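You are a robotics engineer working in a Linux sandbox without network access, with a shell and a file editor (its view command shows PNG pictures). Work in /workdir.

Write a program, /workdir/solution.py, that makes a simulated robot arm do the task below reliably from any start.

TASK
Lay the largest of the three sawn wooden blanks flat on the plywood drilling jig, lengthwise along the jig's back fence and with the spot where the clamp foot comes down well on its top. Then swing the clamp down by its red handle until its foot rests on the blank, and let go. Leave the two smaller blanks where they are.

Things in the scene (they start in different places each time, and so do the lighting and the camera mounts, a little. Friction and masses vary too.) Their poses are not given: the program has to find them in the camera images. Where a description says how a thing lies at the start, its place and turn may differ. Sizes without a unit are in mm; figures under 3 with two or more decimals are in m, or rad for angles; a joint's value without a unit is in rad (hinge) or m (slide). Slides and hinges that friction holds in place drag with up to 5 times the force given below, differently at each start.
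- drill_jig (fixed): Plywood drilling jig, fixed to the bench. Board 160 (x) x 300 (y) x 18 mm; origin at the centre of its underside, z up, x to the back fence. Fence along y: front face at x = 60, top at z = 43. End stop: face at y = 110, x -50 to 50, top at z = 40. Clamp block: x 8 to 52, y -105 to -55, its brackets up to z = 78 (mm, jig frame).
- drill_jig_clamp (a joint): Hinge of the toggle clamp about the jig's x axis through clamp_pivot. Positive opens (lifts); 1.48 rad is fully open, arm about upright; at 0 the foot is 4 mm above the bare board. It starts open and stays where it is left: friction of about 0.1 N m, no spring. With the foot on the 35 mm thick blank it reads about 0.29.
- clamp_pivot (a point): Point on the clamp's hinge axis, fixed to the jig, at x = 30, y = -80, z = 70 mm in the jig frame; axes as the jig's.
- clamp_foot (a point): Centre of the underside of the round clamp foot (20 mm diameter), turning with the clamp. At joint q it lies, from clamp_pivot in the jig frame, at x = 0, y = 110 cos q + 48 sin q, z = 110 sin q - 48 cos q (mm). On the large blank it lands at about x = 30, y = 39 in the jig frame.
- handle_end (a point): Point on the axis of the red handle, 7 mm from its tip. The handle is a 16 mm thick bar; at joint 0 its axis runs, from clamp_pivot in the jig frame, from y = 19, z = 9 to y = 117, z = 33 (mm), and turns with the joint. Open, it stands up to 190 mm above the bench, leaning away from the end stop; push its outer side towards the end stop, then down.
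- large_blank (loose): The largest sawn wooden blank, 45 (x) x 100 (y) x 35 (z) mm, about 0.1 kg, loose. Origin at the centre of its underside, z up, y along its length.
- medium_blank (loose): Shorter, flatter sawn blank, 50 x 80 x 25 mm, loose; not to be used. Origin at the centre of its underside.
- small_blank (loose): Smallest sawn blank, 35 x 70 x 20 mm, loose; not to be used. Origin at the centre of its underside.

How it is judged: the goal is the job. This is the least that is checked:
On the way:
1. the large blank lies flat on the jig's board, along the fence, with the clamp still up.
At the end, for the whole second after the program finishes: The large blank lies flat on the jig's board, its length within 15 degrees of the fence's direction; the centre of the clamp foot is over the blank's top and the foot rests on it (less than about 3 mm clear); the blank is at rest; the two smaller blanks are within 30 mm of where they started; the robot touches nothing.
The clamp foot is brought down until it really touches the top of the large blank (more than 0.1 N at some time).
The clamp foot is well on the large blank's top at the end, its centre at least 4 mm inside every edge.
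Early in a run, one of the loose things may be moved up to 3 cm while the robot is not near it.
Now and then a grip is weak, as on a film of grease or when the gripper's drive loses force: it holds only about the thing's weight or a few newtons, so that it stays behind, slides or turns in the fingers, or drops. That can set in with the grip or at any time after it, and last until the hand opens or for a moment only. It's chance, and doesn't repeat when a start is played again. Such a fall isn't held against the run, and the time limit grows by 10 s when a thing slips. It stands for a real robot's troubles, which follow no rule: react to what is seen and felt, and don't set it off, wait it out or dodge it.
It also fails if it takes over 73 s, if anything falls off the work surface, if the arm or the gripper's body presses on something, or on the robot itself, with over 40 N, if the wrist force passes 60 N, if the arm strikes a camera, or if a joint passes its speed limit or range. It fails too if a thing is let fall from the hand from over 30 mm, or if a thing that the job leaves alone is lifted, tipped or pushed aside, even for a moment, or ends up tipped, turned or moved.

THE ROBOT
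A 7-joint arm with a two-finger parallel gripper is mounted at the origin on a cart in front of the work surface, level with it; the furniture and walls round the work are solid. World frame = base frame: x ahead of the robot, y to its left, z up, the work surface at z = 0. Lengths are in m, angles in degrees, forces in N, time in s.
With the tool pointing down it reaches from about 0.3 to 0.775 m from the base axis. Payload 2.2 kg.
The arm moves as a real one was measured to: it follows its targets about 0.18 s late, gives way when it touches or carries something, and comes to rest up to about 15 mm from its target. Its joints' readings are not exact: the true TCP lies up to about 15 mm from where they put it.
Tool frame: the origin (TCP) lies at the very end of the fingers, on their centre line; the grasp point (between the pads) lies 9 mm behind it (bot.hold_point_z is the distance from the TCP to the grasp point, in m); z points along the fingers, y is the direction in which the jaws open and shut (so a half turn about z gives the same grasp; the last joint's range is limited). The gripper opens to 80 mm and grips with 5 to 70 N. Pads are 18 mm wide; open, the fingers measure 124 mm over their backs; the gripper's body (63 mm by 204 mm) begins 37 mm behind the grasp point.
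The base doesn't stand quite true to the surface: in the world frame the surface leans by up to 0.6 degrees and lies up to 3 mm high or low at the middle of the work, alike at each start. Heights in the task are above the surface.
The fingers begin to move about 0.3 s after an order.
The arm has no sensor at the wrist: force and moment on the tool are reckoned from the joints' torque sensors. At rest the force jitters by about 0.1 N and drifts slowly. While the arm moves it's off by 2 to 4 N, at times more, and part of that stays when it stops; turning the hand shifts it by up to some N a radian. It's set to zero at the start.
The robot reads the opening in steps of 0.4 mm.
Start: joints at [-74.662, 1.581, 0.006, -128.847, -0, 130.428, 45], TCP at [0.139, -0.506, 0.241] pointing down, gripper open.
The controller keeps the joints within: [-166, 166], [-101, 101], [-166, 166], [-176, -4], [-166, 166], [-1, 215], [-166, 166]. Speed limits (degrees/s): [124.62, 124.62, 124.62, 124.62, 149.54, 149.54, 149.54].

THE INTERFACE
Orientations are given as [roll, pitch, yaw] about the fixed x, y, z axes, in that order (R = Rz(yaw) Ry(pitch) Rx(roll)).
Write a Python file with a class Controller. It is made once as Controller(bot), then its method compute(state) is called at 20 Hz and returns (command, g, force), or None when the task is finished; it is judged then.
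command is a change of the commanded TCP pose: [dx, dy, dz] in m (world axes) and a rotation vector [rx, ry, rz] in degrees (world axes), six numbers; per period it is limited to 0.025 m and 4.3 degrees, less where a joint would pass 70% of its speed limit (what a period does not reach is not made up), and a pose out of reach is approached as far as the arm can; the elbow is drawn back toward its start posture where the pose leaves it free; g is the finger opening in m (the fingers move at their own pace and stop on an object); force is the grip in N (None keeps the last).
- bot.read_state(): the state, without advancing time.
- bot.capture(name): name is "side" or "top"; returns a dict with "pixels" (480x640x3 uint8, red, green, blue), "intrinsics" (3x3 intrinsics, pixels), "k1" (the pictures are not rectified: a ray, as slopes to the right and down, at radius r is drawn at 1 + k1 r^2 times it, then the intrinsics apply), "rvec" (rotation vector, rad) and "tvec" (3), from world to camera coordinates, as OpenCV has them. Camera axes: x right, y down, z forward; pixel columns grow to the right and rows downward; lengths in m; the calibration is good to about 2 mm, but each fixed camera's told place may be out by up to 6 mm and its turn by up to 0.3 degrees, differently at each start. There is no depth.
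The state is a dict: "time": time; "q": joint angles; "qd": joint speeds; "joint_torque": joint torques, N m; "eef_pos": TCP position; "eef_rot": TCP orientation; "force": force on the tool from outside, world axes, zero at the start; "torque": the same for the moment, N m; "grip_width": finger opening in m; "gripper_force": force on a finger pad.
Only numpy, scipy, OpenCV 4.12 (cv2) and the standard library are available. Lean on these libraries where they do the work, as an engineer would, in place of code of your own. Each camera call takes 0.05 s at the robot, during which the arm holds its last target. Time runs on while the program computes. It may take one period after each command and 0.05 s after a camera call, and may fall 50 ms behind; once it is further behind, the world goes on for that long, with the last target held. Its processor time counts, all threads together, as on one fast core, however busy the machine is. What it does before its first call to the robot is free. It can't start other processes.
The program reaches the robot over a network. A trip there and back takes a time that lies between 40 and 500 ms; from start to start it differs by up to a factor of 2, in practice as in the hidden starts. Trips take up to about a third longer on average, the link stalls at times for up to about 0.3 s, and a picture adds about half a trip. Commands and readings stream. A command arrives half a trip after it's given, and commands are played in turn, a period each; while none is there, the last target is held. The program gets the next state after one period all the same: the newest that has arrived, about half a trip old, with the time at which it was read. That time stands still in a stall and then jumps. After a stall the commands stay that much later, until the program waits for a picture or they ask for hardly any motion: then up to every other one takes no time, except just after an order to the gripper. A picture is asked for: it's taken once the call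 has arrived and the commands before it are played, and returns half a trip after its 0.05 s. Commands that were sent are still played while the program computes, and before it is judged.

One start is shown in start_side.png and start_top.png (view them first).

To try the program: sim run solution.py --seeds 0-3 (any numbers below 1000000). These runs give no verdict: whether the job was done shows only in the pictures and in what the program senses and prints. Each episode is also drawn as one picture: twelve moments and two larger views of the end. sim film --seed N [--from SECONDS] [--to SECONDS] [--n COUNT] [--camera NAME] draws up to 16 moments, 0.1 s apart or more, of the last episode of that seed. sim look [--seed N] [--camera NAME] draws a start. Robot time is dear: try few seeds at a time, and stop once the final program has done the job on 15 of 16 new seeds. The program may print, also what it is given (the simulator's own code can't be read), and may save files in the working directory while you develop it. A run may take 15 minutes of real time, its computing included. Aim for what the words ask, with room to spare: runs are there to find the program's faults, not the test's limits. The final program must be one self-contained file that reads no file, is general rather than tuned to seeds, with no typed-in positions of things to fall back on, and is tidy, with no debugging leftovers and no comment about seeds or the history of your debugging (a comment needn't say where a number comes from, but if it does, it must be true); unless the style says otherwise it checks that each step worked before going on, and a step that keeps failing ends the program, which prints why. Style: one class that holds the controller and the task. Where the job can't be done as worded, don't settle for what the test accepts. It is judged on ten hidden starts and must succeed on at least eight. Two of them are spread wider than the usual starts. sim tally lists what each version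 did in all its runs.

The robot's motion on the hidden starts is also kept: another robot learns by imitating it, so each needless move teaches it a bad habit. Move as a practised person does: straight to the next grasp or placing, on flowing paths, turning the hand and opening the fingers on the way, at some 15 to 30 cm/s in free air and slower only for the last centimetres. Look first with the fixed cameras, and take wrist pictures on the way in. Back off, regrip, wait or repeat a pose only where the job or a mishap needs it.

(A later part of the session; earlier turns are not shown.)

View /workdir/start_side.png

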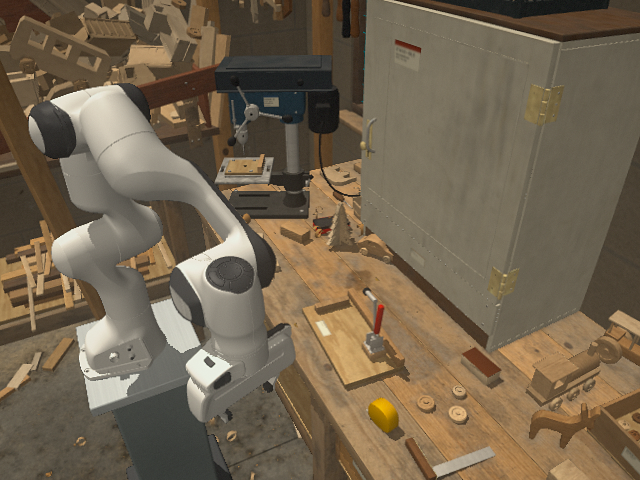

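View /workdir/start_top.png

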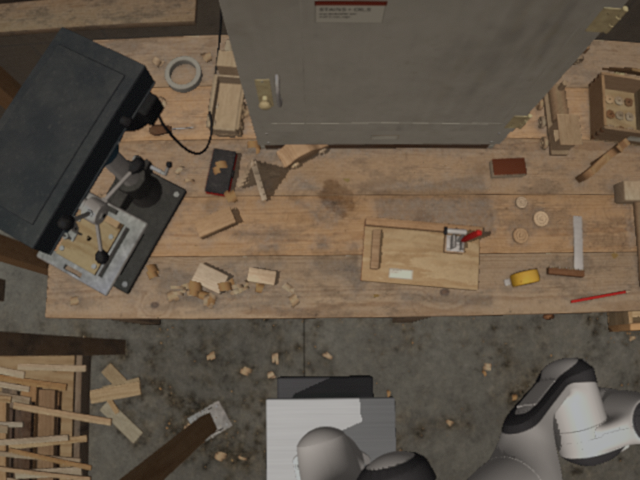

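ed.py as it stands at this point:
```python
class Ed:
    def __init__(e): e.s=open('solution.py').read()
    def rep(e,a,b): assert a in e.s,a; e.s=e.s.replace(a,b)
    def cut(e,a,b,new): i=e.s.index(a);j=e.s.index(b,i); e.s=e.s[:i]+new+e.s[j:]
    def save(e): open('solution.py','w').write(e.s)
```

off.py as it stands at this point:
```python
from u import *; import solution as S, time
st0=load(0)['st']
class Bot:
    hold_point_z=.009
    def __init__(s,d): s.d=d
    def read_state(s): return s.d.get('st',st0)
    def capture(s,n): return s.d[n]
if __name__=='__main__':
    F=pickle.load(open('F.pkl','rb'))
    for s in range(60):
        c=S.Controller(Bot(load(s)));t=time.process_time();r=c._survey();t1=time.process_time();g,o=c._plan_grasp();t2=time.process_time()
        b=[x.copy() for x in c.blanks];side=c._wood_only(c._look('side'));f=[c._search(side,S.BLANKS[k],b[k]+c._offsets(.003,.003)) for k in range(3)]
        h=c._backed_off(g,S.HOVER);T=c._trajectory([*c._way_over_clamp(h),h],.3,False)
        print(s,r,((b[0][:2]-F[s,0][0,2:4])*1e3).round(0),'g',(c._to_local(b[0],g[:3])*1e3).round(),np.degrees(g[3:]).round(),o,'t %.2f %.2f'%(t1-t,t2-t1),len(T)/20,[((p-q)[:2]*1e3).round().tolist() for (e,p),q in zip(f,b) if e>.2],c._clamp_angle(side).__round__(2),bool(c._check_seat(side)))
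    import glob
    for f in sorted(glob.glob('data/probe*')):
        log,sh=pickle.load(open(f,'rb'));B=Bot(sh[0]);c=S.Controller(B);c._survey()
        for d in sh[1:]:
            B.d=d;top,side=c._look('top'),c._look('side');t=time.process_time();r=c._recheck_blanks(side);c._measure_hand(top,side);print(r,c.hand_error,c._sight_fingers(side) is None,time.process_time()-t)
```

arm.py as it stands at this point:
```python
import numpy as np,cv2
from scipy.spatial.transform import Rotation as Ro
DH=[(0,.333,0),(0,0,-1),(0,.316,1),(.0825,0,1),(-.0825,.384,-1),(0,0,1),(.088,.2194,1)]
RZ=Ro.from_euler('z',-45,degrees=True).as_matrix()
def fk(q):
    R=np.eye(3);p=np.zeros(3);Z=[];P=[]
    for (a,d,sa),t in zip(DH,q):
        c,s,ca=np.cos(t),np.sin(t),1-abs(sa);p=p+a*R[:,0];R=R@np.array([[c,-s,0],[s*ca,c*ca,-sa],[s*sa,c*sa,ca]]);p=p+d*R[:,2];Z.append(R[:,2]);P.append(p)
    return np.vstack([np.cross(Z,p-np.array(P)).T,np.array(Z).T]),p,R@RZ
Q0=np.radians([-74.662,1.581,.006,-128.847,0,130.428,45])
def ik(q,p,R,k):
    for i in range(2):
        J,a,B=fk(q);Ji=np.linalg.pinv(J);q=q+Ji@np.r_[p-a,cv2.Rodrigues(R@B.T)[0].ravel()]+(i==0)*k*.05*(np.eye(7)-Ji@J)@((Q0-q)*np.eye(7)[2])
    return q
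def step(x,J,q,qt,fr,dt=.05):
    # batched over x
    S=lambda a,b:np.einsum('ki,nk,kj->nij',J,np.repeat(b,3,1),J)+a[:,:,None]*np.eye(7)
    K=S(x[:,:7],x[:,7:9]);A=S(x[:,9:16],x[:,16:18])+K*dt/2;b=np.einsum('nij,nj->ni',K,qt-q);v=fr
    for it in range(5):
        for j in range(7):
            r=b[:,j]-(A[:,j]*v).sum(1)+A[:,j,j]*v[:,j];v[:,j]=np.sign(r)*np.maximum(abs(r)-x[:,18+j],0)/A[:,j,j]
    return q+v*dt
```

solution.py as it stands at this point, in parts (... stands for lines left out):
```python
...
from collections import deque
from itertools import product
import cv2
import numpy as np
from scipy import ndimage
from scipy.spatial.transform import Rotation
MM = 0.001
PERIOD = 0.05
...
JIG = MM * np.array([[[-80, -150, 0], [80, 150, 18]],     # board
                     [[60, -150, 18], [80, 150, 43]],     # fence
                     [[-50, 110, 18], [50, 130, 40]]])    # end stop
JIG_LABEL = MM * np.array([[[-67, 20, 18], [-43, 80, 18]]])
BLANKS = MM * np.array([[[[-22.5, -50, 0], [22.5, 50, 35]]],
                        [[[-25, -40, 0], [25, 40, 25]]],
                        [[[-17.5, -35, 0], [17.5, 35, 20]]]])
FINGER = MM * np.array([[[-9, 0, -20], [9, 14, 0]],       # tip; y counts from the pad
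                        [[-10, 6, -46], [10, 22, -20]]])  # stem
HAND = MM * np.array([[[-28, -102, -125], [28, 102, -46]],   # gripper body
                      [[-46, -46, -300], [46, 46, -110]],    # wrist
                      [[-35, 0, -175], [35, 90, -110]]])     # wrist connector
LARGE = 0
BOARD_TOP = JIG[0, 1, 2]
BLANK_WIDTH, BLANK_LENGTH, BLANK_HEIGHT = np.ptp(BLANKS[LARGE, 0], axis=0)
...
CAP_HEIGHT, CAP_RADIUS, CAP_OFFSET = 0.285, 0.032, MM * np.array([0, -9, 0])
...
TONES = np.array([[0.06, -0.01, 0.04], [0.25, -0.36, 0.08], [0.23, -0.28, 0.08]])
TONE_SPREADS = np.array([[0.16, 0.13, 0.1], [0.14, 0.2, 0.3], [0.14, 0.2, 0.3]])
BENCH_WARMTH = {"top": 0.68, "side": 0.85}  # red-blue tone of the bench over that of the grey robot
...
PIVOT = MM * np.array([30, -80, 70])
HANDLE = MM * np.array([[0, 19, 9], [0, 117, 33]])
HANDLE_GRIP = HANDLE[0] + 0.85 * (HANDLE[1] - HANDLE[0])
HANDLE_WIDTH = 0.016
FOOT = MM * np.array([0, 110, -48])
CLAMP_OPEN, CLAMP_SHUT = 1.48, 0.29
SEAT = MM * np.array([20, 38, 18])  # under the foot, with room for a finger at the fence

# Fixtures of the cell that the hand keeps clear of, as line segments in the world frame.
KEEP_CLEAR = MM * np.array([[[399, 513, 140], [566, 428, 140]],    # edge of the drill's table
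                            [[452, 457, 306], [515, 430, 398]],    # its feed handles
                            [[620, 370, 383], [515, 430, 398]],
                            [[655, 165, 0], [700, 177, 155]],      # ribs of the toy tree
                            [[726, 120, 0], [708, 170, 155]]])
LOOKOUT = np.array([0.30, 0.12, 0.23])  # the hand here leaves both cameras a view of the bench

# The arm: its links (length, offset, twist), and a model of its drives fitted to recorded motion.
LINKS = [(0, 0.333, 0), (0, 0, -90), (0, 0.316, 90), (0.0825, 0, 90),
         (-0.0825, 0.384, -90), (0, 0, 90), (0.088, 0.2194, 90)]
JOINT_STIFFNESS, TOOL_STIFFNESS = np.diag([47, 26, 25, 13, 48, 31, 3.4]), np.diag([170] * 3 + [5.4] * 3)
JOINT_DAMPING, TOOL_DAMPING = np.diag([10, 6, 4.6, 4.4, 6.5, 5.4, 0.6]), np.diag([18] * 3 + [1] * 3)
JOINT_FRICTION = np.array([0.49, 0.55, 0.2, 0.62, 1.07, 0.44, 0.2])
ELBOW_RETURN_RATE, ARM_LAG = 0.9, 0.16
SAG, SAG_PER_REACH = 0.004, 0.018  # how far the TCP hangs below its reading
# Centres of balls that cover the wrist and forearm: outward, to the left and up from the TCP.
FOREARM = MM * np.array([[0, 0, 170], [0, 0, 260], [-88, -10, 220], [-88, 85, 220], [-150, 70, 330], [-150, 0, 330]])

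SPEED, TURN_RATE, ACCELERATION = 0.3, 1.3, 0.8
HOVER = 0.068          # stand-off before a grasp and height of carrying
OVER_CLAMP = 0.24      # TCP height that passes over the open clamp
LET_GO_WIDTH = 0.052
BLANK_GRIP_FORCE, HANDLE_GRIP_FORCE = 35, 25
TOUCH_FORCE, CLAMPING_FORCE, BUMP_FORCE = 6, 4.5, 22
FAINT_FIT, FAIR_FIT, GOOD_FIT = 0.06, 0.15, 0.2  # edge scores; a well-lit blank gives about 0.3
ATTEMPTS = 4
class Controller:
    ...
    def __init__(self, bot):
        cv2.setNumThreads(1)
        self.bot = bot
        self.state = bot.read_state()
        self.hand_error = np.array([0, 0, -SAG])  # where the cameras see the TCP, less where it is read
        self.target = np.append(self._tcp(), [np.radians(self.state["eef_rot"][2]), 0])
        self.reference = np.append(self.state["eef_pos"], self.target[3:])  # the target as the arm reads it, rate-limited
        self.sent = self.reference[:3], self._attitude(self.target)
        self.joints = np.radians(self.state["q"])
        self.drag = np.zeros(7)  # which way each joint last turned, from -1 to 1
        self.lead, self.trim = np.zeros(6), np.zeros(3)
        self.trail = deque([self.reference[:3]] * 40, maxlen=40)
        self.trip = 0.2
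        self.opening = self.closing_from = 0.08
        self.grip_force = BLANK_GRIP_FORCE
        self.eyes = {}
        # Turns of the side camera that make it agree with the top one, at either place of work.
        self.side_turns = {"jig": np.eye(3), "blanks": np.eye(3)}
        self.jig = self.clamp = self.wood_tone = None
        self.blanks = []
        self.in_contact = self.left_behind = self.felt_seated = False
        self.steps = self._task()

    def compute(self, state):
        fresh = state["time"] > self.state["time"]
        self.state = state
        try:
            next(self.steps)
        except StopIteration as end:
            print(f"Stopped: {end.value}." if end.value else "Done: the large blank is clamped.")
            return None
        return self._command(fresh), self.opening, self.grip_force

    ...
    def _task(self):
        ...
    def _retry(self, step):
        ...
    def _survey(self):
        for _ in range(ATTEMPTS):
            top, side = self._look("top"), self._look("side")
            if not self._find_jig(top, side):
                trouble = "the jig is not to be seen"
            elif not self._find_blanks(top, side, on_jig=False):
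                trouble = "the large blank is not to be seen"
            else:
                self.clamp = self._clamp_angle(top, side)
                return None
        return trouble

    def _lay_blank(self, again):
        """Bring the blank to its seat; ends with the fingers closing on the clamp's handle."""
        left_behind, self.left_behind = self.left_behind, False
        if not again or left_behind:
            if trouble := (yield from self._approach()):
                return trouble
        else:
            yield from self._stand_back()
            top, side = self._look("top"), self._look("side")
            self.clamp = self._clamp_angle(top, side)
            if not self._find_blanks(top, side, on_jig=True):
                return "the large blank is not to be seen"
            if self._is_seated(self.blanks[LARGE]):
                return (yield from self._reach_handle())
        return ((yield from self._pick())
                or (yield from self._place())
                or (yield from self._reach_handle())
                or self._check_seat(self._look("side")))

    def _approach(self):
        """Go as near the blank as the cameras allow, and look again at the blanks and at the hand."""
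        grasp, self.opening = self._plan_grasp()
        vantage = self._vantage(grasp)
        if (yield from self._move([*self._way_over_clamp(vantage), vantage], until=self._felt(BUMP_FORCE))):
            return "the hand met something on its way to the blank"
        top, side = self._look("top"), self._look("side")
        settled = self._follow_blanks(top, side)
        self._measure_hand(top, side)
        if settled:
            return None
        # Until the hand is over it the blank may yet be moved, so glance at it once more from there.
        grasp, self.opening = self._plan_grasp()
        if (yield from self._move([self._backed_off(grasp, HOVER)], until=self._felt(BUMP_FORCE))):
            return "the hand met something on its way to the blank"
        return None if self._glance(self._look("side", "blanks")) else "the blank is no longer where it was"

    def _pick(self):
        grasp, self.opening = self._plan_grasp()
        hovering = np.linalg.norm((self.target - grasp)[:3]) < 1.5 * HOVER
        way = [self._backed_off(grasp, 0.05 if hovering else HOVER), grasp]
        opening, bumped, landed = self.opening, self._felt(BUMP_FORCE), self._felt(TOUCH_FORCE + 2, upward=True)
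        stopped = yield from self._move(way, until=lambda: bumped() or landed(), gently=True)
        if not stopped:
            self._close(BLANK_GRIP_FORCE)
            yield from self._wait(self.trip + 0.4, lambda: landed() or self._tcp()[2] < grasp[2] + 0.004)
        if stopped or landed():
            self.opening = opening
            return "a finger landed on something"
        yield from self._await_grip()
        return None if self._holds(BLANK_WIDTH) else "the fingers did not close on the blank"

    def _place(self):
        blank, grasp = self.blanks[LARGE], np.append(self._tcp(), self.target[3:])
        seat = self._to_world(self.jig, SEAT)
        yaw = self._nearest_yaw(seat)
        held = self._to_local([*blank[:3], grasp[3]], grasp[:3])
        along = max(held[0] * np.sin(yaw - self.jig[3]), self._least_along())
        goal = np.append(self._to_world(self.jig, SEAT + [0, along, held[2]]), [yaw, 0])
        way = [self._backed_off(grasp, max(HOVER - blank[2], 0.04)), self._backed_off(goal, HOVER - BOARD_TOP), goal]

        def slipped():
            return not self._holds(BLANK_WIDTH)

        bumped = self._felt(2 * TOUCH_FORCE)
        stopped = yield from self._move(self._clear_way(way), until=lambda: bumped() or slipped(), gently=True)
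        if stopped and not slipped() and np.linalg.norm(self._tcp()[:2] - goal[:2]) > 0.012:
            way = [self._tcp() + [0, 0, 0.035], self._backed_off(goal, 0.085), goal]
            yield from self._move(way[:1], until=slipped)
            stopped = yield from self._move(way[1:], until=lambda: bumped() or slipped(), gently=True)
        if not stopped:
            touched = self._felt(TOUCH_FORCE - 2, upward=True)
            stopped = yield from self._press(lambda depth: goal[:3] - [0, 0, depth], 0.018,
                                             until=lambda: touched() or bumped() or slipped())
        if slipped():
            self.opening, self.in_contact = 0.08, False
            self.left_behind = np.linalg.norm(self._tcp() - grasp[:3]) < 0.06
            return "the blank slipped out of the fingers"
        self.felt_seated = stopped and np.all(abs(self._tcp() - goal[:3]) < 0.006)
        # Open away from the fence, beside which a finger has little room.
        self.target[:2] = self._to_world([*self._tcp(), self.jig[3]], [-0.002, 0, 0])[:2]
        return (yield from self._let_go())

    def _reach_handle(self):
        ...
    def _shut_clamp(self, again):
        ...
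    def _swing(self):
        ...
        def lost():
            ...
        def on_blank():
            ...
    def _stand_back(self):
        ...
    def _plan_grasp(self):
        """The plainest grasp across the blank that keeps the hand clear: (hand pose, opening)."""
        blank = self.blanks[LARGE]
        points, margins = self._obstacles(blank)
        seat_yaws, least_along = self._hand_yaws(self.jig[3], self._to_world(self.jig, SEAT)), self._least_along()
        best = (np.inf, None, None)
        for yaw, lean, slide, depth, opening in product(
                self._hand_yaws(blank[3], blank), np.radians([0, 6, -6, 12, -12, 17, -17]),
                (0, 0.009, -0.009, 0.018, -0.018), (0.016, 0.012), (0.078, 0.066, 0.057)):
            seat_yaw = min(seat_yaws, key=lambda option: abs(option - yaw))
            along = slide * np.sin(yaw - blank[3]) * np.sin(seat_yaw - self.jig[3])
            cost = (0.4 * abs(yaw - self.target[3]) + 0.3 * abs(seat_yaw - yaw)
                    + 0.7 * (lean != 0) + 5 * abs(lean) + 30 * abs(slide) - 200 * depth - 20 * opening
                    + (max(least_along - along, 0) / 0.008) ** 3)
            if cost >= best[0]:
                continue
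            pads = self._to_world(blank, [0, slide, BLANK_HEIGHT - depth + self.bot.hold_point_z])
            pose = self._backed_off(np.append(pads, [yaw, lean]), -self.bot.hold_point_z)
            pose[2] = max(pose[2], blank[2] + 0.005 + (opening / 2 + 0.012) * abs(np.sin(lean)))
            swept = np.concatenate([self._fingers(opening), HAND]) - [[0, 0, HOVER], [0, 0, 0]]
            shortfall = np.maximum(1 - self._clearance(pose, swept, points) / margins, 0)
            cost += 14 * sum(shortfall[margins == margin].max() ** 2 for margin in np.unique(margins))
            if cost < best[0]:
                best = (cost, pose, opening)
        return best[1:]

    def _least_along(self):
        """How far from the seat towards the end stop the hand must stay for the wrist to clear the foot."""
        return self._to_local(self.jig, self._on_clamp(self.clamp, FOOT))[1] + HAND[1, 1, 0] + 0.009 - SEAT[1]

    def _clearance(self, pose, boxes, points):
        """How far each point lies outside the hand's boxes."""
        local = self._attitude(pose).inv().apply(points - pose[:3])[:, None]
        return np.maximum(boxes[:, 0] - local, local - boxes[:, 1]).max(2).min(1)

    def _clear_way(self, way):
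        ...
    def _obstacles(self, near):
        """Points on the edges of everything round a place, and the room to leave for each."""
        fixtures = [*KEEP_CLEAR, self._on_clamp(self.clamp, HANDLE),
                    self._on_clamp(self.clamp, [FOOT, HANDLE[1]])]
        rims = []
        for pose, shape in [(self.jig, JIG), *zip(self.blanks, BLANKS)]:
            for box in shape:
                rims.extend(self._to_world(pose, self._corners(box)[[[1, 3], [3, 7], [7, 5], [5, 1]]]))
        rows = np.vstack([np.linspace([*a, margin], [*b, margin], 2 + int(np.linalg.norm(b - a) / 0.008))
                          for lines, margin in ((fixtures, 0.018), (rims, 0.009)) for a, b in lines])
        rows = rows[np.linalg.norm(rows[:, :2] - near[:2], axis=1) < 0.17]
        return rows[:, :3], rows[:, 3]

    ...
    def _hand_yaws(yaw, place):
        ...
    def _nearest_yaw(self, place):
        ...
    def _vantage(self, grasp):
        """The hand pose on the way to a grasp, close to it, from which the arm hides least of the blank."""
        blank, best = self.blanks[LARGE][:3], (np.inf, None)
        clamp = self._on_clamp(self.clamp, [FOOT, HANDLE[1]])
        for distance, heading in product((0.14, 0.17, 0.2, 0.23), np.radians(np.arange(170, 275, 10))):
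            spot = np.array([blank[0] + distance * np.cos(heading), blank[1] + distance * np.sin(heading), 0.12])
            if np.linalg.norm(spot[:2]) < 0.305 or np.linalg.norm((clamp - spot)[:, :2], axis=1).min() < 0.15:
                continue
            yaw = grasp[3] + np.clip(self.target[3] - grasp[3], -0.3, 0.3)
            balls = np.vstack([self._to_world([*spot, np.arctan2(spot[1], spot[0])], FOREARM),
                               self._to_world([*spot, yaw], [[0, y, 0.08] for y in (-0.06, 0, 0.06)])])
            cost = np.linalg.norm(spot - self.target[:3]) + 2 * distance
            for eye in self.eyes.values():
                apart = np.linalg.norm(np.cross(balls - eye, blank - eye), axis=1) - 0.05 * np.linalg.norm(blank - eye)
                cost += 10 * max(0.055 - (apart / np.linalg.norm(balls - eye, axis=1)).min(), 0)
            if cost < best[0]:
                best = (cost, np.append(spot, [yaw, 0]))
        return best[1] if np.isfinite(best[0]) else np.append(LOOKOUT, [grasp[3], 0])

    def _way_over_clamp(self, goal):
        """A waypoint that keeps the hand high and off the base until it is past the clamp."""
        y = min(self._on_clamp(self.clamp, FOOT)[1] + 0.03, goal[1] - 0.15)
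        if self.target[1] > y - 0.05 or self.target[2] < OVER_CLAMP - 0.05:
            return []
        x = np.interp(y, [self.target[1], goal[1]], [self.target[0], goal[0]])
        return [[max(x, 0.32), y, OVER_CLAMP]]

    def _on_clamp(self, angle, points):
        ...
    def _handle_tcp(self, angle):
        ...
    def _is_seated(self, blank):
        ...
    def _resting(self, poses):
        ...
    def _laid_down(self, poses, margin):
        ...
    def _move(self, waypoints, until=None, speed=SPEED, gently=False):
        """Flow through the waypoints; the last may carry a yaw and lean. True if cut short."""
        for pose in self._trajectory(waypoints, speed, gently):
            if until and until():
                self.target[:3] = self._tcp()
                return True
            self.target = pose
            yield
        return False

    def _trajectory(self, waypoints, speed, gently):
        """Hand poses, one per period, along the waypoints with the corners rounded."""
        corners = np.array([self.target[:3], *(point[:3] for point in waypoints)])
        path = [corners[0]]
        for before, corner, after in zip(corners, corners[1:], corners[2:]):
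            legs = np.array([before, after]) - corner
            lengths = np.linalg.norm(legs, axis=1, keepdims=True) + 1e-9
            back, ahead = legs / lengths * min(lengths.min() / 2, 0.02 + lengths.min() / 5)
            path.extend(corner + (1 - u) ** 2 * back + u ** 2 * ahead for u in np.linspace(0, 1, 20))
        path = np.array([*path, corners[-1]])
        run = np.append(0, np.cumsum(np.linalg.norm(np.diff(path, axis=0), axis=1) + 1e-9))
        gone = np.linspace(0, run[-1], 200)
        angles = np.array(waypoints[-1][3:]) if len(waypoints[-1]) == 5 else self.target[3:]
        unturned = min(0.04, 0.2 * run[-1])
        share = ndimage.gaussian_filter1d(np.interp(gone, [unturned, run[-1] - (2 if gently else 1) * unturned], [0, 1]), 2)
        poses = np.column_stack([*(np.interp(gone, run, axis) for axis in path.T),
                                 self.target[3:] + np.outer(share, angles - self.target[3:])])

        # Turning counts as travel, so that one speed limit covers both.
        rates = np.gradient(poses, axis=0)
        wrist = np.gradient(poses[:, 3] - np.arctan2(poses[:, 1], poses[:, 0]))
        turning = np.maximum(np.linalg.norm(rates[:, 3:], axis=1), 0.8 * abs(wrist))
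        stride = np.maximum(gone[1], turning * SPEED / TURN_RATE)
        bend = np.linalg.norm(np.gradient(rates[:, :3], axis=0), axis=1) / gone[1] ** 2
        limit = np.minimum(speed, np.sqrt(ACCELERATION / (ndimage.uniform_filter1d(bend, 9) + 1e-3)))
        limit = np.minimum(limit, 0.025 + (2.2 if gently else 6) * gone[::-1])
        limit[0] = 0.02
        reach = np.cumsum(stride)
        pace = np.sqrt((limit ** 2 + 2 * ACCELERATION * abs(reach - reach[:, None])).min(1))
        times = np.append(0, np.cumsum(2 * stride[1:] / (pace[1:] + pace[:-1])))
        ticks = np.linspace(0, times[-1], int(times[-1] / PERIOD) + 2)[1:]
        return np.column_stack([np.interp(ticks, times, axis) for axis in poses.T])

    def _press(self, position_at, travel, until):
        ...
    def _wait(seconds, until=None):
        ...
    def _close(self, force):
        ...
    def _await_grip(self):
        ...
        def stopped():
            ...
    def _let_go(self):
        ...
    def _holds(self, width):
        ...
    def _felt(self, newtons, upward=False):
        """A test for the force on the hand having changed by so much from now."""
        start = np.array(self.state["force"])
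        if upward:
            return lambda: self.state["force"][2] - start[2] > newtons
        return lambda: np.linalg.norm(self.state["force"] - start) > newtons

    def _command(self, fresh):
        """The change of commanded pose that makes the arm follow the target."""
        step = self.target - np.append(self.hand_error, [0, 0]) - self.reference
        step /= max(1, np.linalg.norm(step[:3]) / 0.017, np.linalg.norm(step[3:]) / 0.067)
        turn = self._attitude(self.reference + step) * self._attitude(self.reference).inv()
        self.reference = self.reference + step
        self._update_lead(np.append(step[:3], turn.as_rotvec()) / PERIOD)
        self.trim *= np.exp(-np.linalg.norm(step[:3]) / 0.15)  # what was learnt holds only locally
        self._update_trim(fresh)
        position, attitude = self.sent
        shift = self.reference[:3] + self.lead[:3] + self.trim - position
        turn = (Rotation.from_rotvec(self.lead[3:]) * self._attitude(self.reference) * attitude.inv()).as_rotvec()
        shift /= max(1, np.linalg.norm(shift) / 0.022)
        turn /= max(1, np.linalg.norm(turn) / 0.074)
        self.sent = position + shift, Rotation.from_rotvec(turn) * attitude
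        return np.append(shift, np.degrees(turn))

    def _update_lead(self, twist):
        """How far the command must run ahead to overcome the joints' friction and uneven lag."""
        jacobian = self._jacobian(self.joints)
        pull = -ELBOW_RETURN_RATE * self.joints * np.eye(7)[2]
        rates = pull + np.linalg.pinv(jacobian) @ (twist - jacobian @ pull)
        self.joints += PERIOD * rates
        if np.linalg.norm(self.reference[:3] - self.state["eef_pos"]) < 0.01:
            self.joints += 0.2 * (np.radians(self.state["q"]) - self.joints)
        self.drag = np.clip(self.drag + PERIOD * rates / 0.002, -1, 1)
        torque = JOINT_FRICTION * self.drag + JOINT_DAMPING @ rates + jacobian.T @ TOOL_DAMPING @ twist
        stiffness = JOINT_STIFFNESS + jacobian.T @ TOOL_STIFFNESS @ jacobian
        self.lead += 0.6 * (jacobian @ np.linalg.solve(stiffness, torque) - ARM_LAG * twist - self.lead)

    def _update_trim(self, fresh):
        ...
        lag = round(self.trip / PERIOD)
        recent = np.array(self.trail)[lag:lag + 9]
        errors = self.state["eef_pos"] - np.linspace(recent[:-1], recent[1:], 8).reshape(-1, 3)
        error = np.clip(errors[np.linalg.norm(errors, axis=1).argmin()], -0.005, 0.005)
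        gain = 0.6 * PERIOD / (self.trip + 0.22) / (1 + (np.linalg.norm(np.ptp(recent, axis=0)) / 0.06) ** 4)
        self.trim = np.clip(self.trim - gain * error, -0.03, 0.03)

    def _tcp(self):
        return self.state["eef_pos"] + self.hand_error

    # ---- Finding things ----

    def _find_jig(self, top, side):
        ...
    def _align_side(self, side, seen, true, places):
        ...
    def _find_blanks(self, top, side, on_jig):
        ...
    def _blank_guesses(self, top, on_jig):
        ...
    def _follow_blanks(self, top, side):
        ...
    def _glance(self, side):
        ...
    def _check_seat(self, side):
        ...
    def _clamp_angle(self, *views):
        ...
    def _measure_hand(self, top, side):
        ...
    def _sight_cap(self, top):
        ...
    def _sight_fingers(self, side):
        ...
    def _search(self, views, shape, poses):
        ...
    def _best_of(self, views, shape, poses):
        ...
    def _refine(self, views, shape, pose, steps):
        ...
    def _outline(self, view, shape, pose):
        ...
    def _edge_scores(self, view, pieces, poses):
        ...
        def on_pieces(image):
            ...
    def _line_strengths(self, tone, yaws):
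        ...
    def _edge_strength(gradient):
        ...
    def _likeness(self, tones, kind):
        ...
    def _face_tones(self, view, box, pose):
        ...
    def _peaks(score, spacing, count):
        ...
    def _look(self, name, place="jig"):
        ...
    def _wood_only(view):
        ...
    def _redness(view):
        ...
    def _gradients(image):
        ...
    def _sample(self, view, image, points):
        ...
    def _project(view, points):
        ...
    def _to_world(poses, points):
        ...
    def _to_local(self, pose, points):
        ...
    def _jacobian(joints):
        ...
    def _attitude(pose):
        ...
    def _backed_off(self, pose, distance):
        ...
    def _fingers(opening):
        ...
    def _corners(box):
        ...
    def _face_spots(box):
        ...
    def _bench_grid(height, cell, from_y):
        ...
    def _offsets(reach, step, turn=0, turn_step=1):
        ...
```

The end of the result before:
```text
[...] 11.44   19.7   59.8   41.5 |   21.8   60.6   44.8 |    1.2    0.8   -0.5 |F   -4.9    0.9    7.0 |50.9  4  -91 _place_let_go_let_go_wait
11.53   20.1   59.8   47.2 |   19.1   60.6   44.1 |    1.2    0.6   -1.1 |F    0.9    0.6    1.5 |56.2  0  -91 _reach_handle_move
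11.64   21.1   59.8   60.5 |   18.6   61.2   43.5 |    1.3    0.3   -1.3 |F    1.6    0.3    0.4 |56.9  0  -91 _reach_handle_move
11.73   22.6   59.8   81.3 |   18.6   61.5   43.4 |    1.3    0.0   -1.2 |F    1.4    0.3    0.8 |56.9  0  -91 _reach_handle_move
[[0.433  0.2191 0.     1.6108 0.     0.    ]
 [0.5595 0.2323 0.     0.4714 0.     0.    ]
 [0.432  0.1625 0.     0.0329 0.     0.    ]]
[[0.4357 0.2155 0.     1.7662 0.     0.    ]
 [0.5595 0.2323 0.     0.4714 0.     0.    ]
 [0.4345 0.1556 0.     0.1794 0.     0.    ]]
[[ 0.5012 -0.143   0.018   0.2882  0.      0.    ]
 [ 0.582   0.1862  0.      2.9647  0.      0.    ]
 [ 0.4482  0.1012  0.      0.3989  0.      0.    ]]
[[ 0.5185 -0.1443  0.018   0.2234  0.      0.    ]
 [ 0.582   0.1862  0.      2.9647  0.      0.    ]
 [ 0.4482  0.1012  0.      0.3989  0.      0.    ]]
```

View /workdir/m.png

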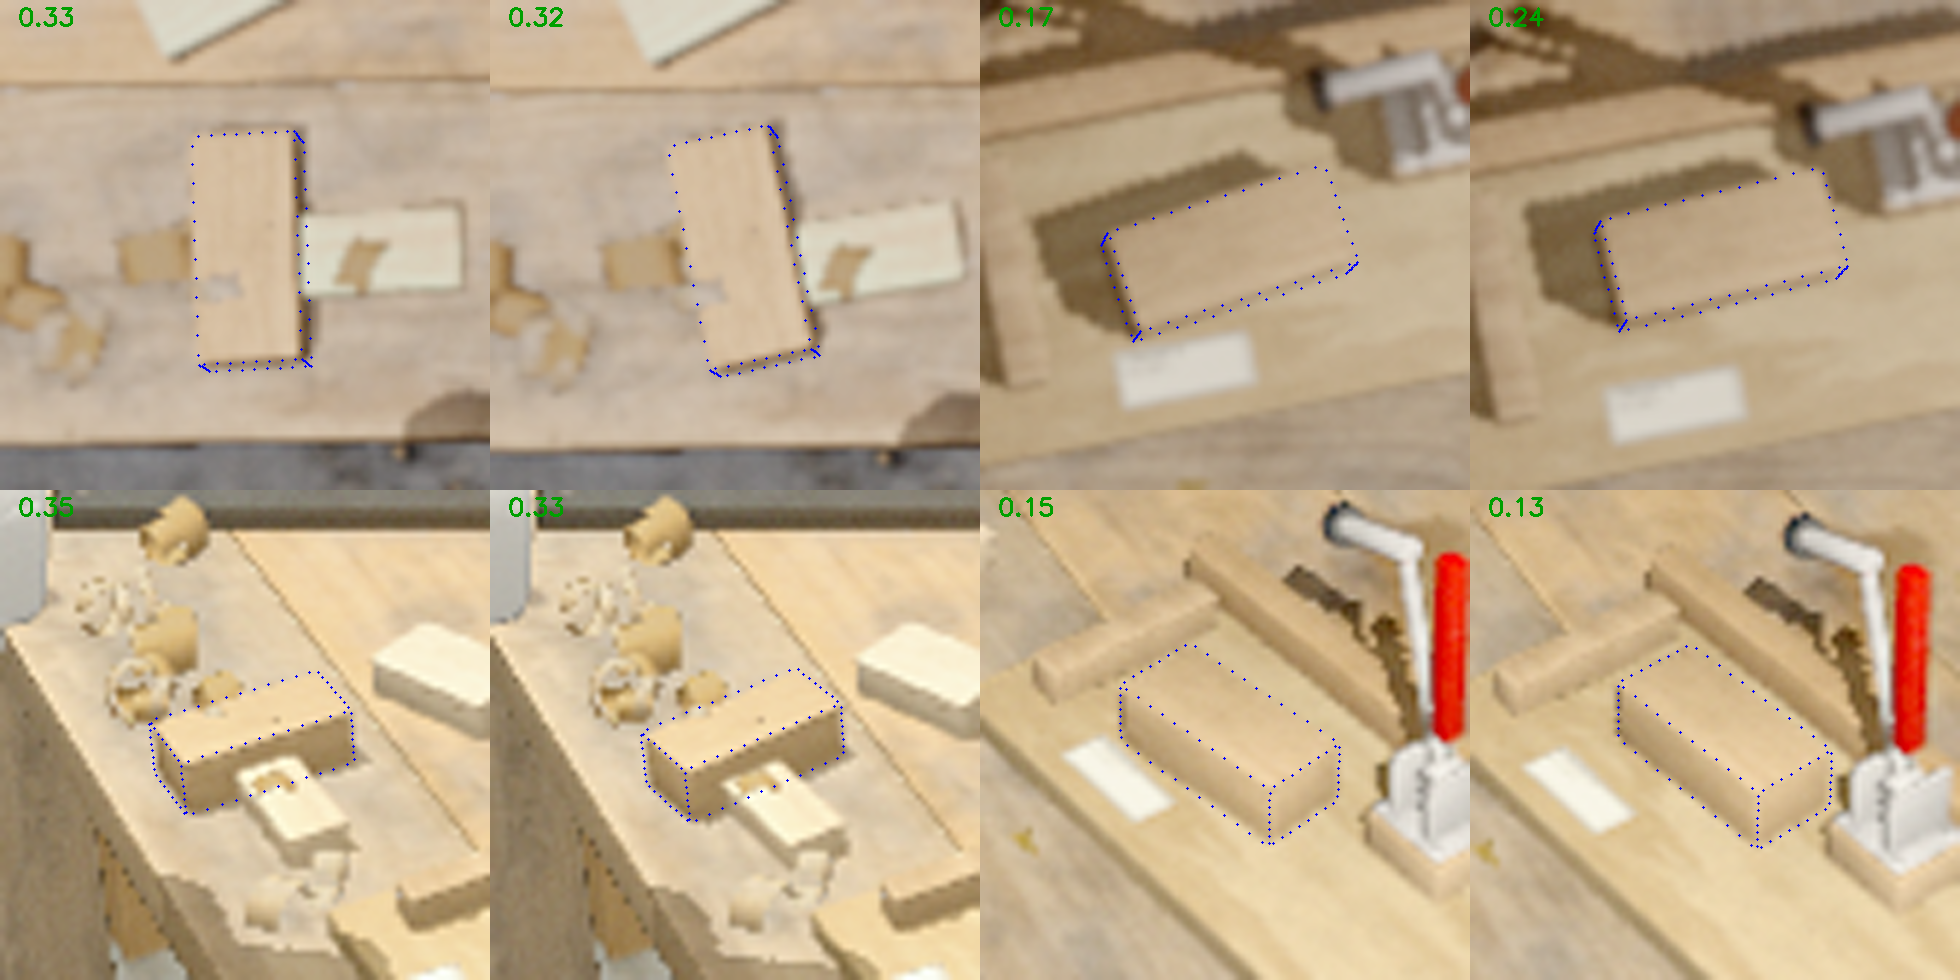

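```bash
cd /workdir; python3 - <<'E'
from ed import Ed
e=Ed()
e.rep('''            if np.linalg.norm(spot[:2]) < 0.305 or''','''            reach = np.linalg.norm(spot[:2])
            spot[2] += max(0.43 - reach, 0)  # low and close in, the wrist would be near its singularity
            if reach < 0.335 or''')
e.rep("np.arange(170, 275, 10)","np.arange(150, 285, 10)")
e.rep("max(x, 0.32)","max(x, 0.35)");e.rep("[0.30, 0.12, 0.23]","[0.305, 0.12, 0.25]")
e.rep("JOINT_FRICTION =","JOINT_RATES = 0.54 * np.radians([124.6] * 4 + [149.5] * 3)  # commands beyond 70 % would be cut\nJOINT_FRICTION =")
e.cut("        for pose in self._trajectory(waypoints","    def _trajectory",'''        poses = np.vstack([self.target, self._trajectory(waypoints, speed, gently)])
        ticks, now, tempo = np.arange(len(poses)), 0, 1
        while now < ticks[-1]:
            if until and until():
                self.target[:3] = self._tcp()
                return True
            rates = self._joint_rates(self._twist(*poses[int(now):int(now) + 2]))
            tempo = min(tempo + 0.1, 1 / max(1, *abs(rates) / JOINT_RATES))
            now += tempo
            self.target = np.array([np.interp(now, ticks, axis) for axis in poses.T])
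            yield
        return False

''')
e.cut("        turn = self._attitude(self.reference + step)","        self.trim *=",'''        rates = self._joint_rates(self._twist(self.reference, self.reference + step))
        step /= max(1, *abs(rates) / (1.05 * JOINT_RATES))
        self._update_lead(self._twist(self.reference, self.reference + step))
        self.reference = self.reference + step
''')
e.cut("    def _update_lead","        self.joints += PERIOD",'''    def _twist(self, start, end):
        turn = self._attitude(end) * self._attitude(start).inv()
        return np.append((end - start)[:3], turn.as_rotvec()) / PERIOD

    def _joint_rates(self, twist):
        jacobian, pull = self._jacobian(self.joints), -ELBOW_RETURN_RATE * self.joints * np.eye(7)[2]
        return pull + np.linalg.pinv(jacobian) @ (twist - jacobian @ pull)

    def _update_lead(self, twist):
        """How far the command must run ahead to overcome the joints' friction and uneven lag."""
        jacobian, rates = self._jacobian(self.joints), self._joint_rates(twist)
''')
e.rep('''    def _tcp(self):''','''    def _resync(self):
        """With the arm at rest in free air: if part of a command was lost, have it sent again."""
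        gap = self.state["eef_pos"] - self.reference[:3]
        if np.linalg.norm(gap) > 0.009 and np.all(np.abs(self.state["qd"]) < 8):
            turn = Rotation.from_euler("xyz", self.state["eef_rot"], degrees=True) * self._attitude(self.reference).inv()
            self.sent = self.sent[0] + gap, turn * self.sent[1]

    def _tcp(self):''')
e.rep("        settled = self._follow","        self._resync()\n        settled = self._follow")
e.rep('''            self.clamp = self._clamp_angle(top, side)
            if not''','''            self._resync()
            self.clamp = self._clamp_angle(top, side)
            if not''')
e.cut("        stopped = yield from self._move(way, until=lambda: bumped() or landed","        if not stopped:",'''
        def astray():
            off = self._attitude(grasp).inv().apply(self._tcp() - grasp[:3])
            return off[2] > -0.035 and np.linalg.norm(off[:2]) > 0.012

        stopped = yield from self._move(way, until=lambda: bumped() or landed() or astray(), gently=True)
''')
e.rep('return "a finger landed on something"','return "the fingers did not come down beside the blank"')
e.rep('start = np.array(self.state["force"])','start = np.median(self.forces, axis=0)')
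e.rep("having changed by so much from now","having changed by so much from its recent level")
e.rep("        self.trip = 0.2\n",'        self.forces = deque([self.state["force"]], maxlen=11)\n        self.trip = 0.2\n')
e.rep("        self.state = state\n",'        self.state = state\n        self.forces.append(state["force"])\n')
e.cut("        seat = self._to_world(self.jig, SEAT)\n        yaw","        way = [self._backed_off(grasp, max",'''        held = self._to_local([*blank[:3], grasp[3]], grasp[:3])
        # Gripped askew, the blank reads wider than it is as long as it has stayed level.
        askew = self.state["grip_width"] > BLANK_WIDTH + 0.0007
        _, yaw, lean, along = self._plan_seating(grasp[3], grasp[4] * askew, held[0])
        offset = [self.bot.hold_point_z * abs(np.sin(lean)), along, held[2]]
        goal = np.append(self._to_world(self.jig, SEAT + offset), [yaw, lean])
''')
e.cut("        seat_yaws, least_along","            if cost >= best",'''        best, yaws = (np.inf, None, None), self._hand_yaws(blank[3], blank)
        leans, slides = np.radians([0, 8, -8, 13, -13, 18, -18]), 0.009 * np.array([0, 1, -1, 2, -2, 3, -3, 4, -4])
        effort = {(yaw, lean, slide): 0.4 * abs(yaw - self.target[3]) + 1.5 * (lean != 0) + 4 * abs(lean)
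                  + 30 * abs(slide) + self._plan_seating(yaw, lean, slide * np.sin(yaw - blank[3]))[0]
                  for yaw, lean, slide in product(yaws, leans, slides)}
        for (yaw, lean, slide), depth, opening in product(
                sorted(effort, key=effort.get), (0.016, 0.011), (0.078, 0.066, 0.057)):
            cost = effort[yaw, lean, slide] + (200 + 2000 * abs(lean)) * (0.016 - depth) - 20 * opening
''')
e.cut("    def _least_along","    def _clearance",'''    def _plan_seating(self, yaw, lean, off_centre):
        """How to set down a blank so gripped: (cost, hand yaw, lean, shift towards the end stop)."""
        foot = PIVOT[1] + FOOT[1] * np.cos(self.clamp) - FOOT[2] * np.sin(self.clamp)
        least = foot + HAND[1, 1, 0] + 0.009 - SEAT[1]  # for the wrist to clear the raised foot
        options = []
        for seat_yaw in self._hand_yaws(self.jig[3], self.jig + [0, SEAT[1], 0, 0, 0, 0]):
            facing = np.sin(seat_yaw - self.jig[3])
            along, over_fence = facing * off_centre, facing * lean > 0
            cost = 0.5 * abs(seat_yaw - yaw) + 8 * abs(lean) * over_fence + (max(least - along, 0) / 0.008) ** 3
            options.append((cost, seat_yaw, 0 if over_fence else lean, max(along, least)))
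        return min(options)

''')
e.cut("        rims = []","        rows = rows[np",'''        tops = []
        for pose, shape in [(self.jig, JIG[1:]), *zip(self.blanks, BLANKS)]:
            for box in shape:
                corners = self._to_world(pose, self._corners(box))
                tops.extend(np.linspace(corners[[1, 3]], corners[[5, 7]], 5))
        tops.extend(self._to_world(self.jig, self._corners(JIG[0]))[[[1, 3], [3, 7]]])
        rows = np.vstack([np.linspace([*a, margin], [*b, margin], 2 + int(np.linalg.norm(b - a) / 0.01))
                          for lines, margin in ((fixtures, 0.018), (tops, 0.008)) for a, b in lines])
''')
e.rep("Points on the edges of everything","Points on everything")
e.save()
E
cat > jt.py <<'E'
from off import *; from arm import *
import io,contextlib
rng=np.random.default_rng(1);O=[]
for s in range(60):
    c=S.Controller(Bot(load(s)));c._survey();info={}
    def task():
        g,o=c._plan_grasp();v=c._vantage(g);yield from c._move([*c._way_over_clamp(v),v]);yield from c._wait(.5)
        t=time.process_time();g,o=c._plan_grasp();info['t']=time.process_time()-t;info['g']=g;info['o']=o;info['v']=v;h=c._backed_off(g,S.HOVER)
        yield from c._move([h,g],gently=True);yield from c._wait(.8)
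        held=c._to_local([*c.blanks[0][:3],g[3]],g[:3]);_,y,l,a=c._plan_seating(g[3],g[4],held[0]);p=np.r_[c._to_world(c.jig,S.SEAT+[0,a,held[2]]),y,l];info['p']=[held[0]*1e3,np.degrees(y-g[3]),np.degrees(l)]
        yield from c._move(c._clear_way([h,c._backed_off(p,.05),p]),gently=True);info['T']=n/20
        yield from c._stand_back();yield from c._wait(.5);yield from c._move([h,g],gently=True)
    c.steps=task();q=Q0;_,P,R=fk(q);Q=[];n=0;cl=[]
    K=np.vstack([np.linspace(a,b,30) for a,b in S.KEEP_CLEAR]);C=np.vstack([c._on_clamp(c.clamp,np.linspace(a,b,15)) for a,b in(S.HANDLE*1.06,(S.FOOT+[0,.01,0],S.HANDLE[1]))])
    while 1:
        n+=1
        with contextlib.redirect_stdout(io.StringIO()): r=c.compute(dict(st0,time=0,q=np.degrees(q),eef_pos=c.reference[:3]))
        if r is None: break
        P=P+r[0][:3];R=Ro.from_rotvec(r[0][3:],degrees=True).as_matrix()@R;q=ik(q,P,R,1.);Q.append(np.degrees(q));cl.append([c._clearance(c.target,S.HAND,X).min() for X in(K,C)])
    Q=np.array(Q);V=abs(np.diff(Q,axis=0))*20/([124.6]*4+[149.5]*3)
    print(s,'v%.2f j%d @%.1f'%(V.max(),V.max(0).argmax()+1,V.max(1).argmax()/20),abs(Q).max(0)[[3,5,6]].round(),info['v'][:3].round(2),round(info['g'][2]*1e3),np.degrees(info['g'][3:]).round(),info['o'],np.round(info['p']),(np.min(cl,0)*1e3).round(),'%.2f'%info['t'],info['T'])
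E
OMP_NUM_THREADS=1 python3 jt.py
```

```text
0 v0.67 j6 @4.3 [164. 187. 154.] [0.36 0.36 0.12] 21 [-35.  18.] 0.078 [  0. -63.  18.] [16.  7.] 0.01 9.05
1 v0.57 j2 @10.8 [164. 161.  72.] [0.38 0.1  0.16] 19 [83.  0.] 0.078 [ 9. 31.  0.] [77.  8.] 0.00 8.25
2 v0.57 j2 @11.6 [164. 150. 141.] [0.38 0.16 0.14] 19 [-52.   0.] 0.078 [  0. -43.   0.] [23.  7.] 0.00 8.85
3 v0.59 j7 @11.2 [164. 157.  71.] [0.38 0.08 0.17] 19 [30.  0.] 0.078 [ 0. 72.  0.] [60.  7.] 0.00 8.5
4 v0.54 j2 @10.2 [164. 164.  58.] [ 0.38 -0.04  0.17] 19 [60.  0.] 0.078 [ 0. 24.  0.] [135.  12.] 0.00 7.4
5 v0.57 j2 @11.3 [164. 155. 144.] [0.4  0.06 0.15] 19 [-65.   0.] 0.066 [  0. -23.   0.] [34.  7.] 0.00 8.4
6 v0.59 j7 @11.2 [166. 161.  65.] [0.33 0.06 0.21] 19 [24.  0.] 0.078 [ 9. 71.  0.] [105.   8.] 0.00 8.55
7 v0.55 j7 @8.2 [165. 175. 130.] [0.44 0.02 0.12] 21 [-68.  18.] 0.078 [ 27. 157.   0.] [15. 34.] 0.06 9.4
8 v0.56 j2 @10.8 [164. 164.  71.] [0.35 0.1  0.19] 19 [85.  0.] 0.078 [ 0. 25.  0.] [101.   7.] 0.00 8.25
9 v0.57 j2 @11.5 [164. 153.  70.] [0.39 0.17 0.12] 19 [76.  0.] 0.078 [ 0. 33.  0.] [30.  8.] 0.00 8.7
10 v0.56 j2 @11.9 [164. 157. 135.] [0.35 0.1  0.19] 19 [-25.   0.] 0.078 [ -9. -68.   0.] [49.  7.] 0.00 8.95
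11 v0.57 j2 @12.1 [164. 151.  65.] [0.36 0.2  0.14] 19 [29.  0.] 0.078 [ 0. 54.  0.] [32. 10.] 0.00 9.15
12 v0.57 j2 @10.9 [164. 153.  49.] [0.39 0.11 0.15] 19 [96.  0.] 0.078 [ 0. -8.  0.] [34. 12.] 0.00 8.2
13 v0.58 j2 @10.8 [164. 163.  50.] [0.36 0.07 0.19] 19 [66.  0.] 0.078 [ 0. 25.  0.] [64. 10.] 0.00 8.05
14 v0.56 j2 @11.0 [164. 157. 136.] [0.34 0.1  0.19] 19 [-19.   0.] 0.078 [  0. -49.   0.] [39. 11.] 0.00 8.4
15 v0.62 j7 @12.6 [169. 158. 116.] [0.28 0.3  0.14] 19 [-5.  0.] 0.078 [ 0. 88.  0.] [26.  7.] 0.00 9.5
16 v0.53 j2 @10.3 [164. 169.  58.] [ 0.36 -0.07  0.19] 19 [59.  0.] 0.078 [ 9. 34.  0.] [137.   7.] 0.00 7.5
17 v0.56 j2 @11.8 [164. 153.  59.] [0.37 0.23 0.12] 19 [50.  0.] 0.078 [ 0. 44.  0.] [18.  7.] 0.00 9.1
18 v0.58 j2 @10.6 [164. 156. 147.] [0.39 0.06 0.16] 19 [-68.   0.] 0.078 [  0. -27.   0.] [45.  8.] 0.00 8.05
19 v0.57 j7 @6.5 [164. 160.  63.] [0.35 0.01 0.2 ] 19 [9. 0.] 0.078 [ 0. 75.  0.] [114.   7.] 0.00 8.3
20 v0.56 j2 @3.4 [165. 162. 135.] [0.33 0.07 0.21] 19 [3. 0.] 0.078 [ -9. -83.   0.] [76.  7.] 0.00 8.3
21 v0.56 j2 @10.7 [164. 155. 133.] [ 0.44 -0.02  0.12] 19 [-28.   0.] 0.078 [ -9. -67.   0.] [17.  7.] 0.00 7.9
22 v0.61 j5 @12.7 [167. 182. 180.] [0.3  0.2  0.19] 21 [-53.  18.] 0.078 [  0. -23.  18.] [12.  7.] 0.02 9.45
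23 v0.57 j4 @4.2 [164. 153.  49.] [0.4  0.25 0.12] 19 [59.  0.] 0.078 [ 0. 27.  0.] [17.  7.] 0.00 8.85
24 v0.58 j2 @10.4 [164. 161.  67.] [0.37 0.01 0.18] 19 [80.  0.] 0.078 [ 9. 19.  0.] [49.  9.] 0.00 7.85
25 v0.55 j2 @11.7 [164. 156. 164.] [0.36 0.13 0.17] 19 [-72.   0.] 0.078 [  0. -13.   0.] [34.  9.] 0.00 8.95
26 v0.58 j2 @12.0 [164. 154. 134.] [0.39 0.28 0.12] 19 [-15.   0.] 0.078 [ -9. -58.   0.] [50.  9.] 0.00 9.15
27 v0.58 j7 @6.0 [164. 163.  61.] [ 0.35 -0.05  0.19] 19 [21.  0.] 0.078 [ 9. 71.  0.] [144.  10.] 0.00 7.85
28 v0.56 j2 @11.1 [164. 154.  64.] [0.44 0.05 0.12] 19 [11.  0.] 0.078 [ 0. 72.  0.] [21.  7.] 0.00 8.4
29 v0.56 j2 @11.3 [164. 158.  55.] [0.38 0.21 0.12] 19 [79.  0.] 0.078 [ 9. 12.  0.] [21.  7.] 0.00 8.8
30 v0.58 j2 @3.6 [166. 167. 135.] [0.29 0.17 0.21] 19 [-6.  0.] 0.078 [  0. -72.   0.] [70.  9.] 0.00 8.55
31 v0.57 j2 @10.7 [164. 154.  58.] [0.38 0.01 0.16] 19 [44.  0.] 0.078 [ 9. 54.  0.] [68.  7.] 0.00 7.95
32 v0.58 j2 @11.6 [164. 155. 147.] [0.41 0.11 0.12] 19 [-68.   0.] 0.078 [ -9. -19.   0.] [22.  8.] 0.00 8.75
33 v0.55 j7 @11.3 [164. 154. 133.] [0.41 0.03 0.14] 19 [-2.  0.] 0.078 [  0. -88.   0.] [33.  7.] 0.00 8.35
34 v0.53 j7 @4.0 [165. 155. 136.] [0.34 0.28 0.12] 19 [39.  0.] 0.078 [ -18. -114.    0.] [20. 15.] 0.01 9.3
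35 v0.56 j7 @10.3 [165. 170.  77.] [ 0.34 -0.02  0.21] 19 [56.  0.] 0.078 [ 0. 58.  0.] [114.   7.] 0.00 7.75
36 v0.58 j2 @11.2 [164. 158. 134.] [0.38 0.06 0.16] 19 [-43.   0.] 0.078 [  0. -41.   0.] [56.  7.] 0.00 8.45
37 v0.64 j7 @4.4 [167. 179. 136.] [0.28 0.38 0.12] 19 [-7. 18.] 0.066 [-36. -66.  18.] [ 7. 43.] 0.05 9.65
38 v0.55 j2 @10.2 [164. 163. 131.] [ 0.38 -0.07  0.16] 19 [-52.   0.] 0.078 [ -9. -24.   0.] [90. 10.] 0.00 7.4
39 v0.61 j7 @11.7 [166. 159.  92.] [0.29 0.24 0.18] 19 [3. 0.] 0.078 [36. 89.  0.] [69. 48.] 0.01 9.1
40 v0.57 j2 @11.5 [166. 158.  56.] [0.33 0.14 0.19] 19 [54.  0.] 0.078 [ 0. 30.  0.] [74.  9.] 0.00 8.8
41 v0.57 j7 @11.8 [164. 154.  75.] [0.35 0.27 0.12] 19 [54.  0.] 0.078 [ 0. 56.  0.] [31.  8.] 0.00 9.15
42 v0.54 j7 @11.5 [164. 156. 133.] [0.35 0.12 0.18] 19 [-1.  0.] 0.078 [ -9. -73.   0.] [67.  7.] 0.00 8.7
43 v0.58 j2 @11.8 [164. 159.  92.] [0.39 0.1  0.15] 19 [85.  0.] 0.078 [ 0. 26.  0.] [84. 13.] 0.00 8.8
44 v0.57 j2 @11.0 [164. 161.  85.] [0.36 0.1  0.17] 19 [69.  0.] 0.078 [ 0. 46.  0.] [30. 11.] 0.00 8.4
45 v0.56 j2 @10.2 [164. 170. 130.] [ 0.34 -0.05  0.2 ] 19 [-55.   0.] 0.078 [  0. -15.   0.] [150.  10.] 0.00 7.45
46 v0.56 j2 @3.7 [166. 166. 134.] [0.31 0.16 0.2 ] 19 [-9.  0.] 0.078 [ -9. -68.   0.] [78.  7.] 0.00 8.35
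47 v0.59 j7 @6.1 [164. 165.  52.] [ 0.34 -0.06  0.2 ] 19 [11.  0.] 0.078 [ 0. 75.  0.] [153.   8.] 0.00 7.95
48 v0.58 j7 @6.2 [165. 162.  81.] [0.35 0.04 0.19] 19 [47.  0.] 0.078 [ 0. 59.  0.] [95.  8.] 0.00 8.25
49 v0.67 j7 @4.3 [165. 172. 137.] [0.33 0.37 0.12] 21 [ 9. 18.] 0.078 [-36. -86.  18.] [16. 45.] 0.03 9.65
50 v0.53 j7 @10.4 [164. 162. 129.] [0.36 0.   0.19] 19 [-1.  0.] 0.078 [ -9. -63.   0.] [81.  6.] 0.00 7.85
51 v0.58 j2 @10.9 [164. 159. 131.] [0.41 0.   0.14] 19 [-51.   0.] 0.078 [  0. -39.   0.] [37. 12.] 0.00 8.1
52 v0.58 j2 @11.2 [164. 164.  55.] [0.37 0.06 0.18] 19 [87.  0.] 0.078 [ 0. -5.  0.] [81.  7.] 0.00 8.4
53 v0.57 j2 @10.6 [164. 163. 154.] [0.4  0.07 0.15] 19 [-74.   0.] 0.078 [0. 8. 0.] [45.  8.] 0.00 8.15
54 v0.58 j2 @10.8 [165. 162.  65.] [0.33 0.1  0.2 ] 19 [63.  0.] 0.078 [ 0. 39.  0.] [90. 13.] 0.00 8.35
55 v0.58 j7 @10.3 [164. 162.  53.] [0.35 0.   0.2 ] 19 [40.  0.] 0.078 [ 9. 50.  0.] [119.  13.] 0.00 7.75
56 v0.58 j2 @11.5 [164. 163. 155.] [0.37 0.08 0.17] 19 [-65.   0.] 0.078 [-9. -9.  0.] [89.  7.] 0.00 8.6
57 v0.57 j2 @10.9 [164. 154. 142.] [0.4  0.03 0.15] 19 [-69.   0.] 0.078 [ -9. -18.   0.] [18.  9.] 0.00 8.15
58 v0.58 j2 @11.3 [164. 158. 147.] [0.36 0.08 0.18] 19 [-64.   0.] 0.066 [  0. -27.   0.] [57. 13.] 0.00 8.5
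59 v0.57 j7 @10.9 [164. 159.  51.] [0.37 0.07 0.17] 19 [24.  0.] 0.078 [ 0. 71.  0.] [64.  7.] 0.00 8.2
```

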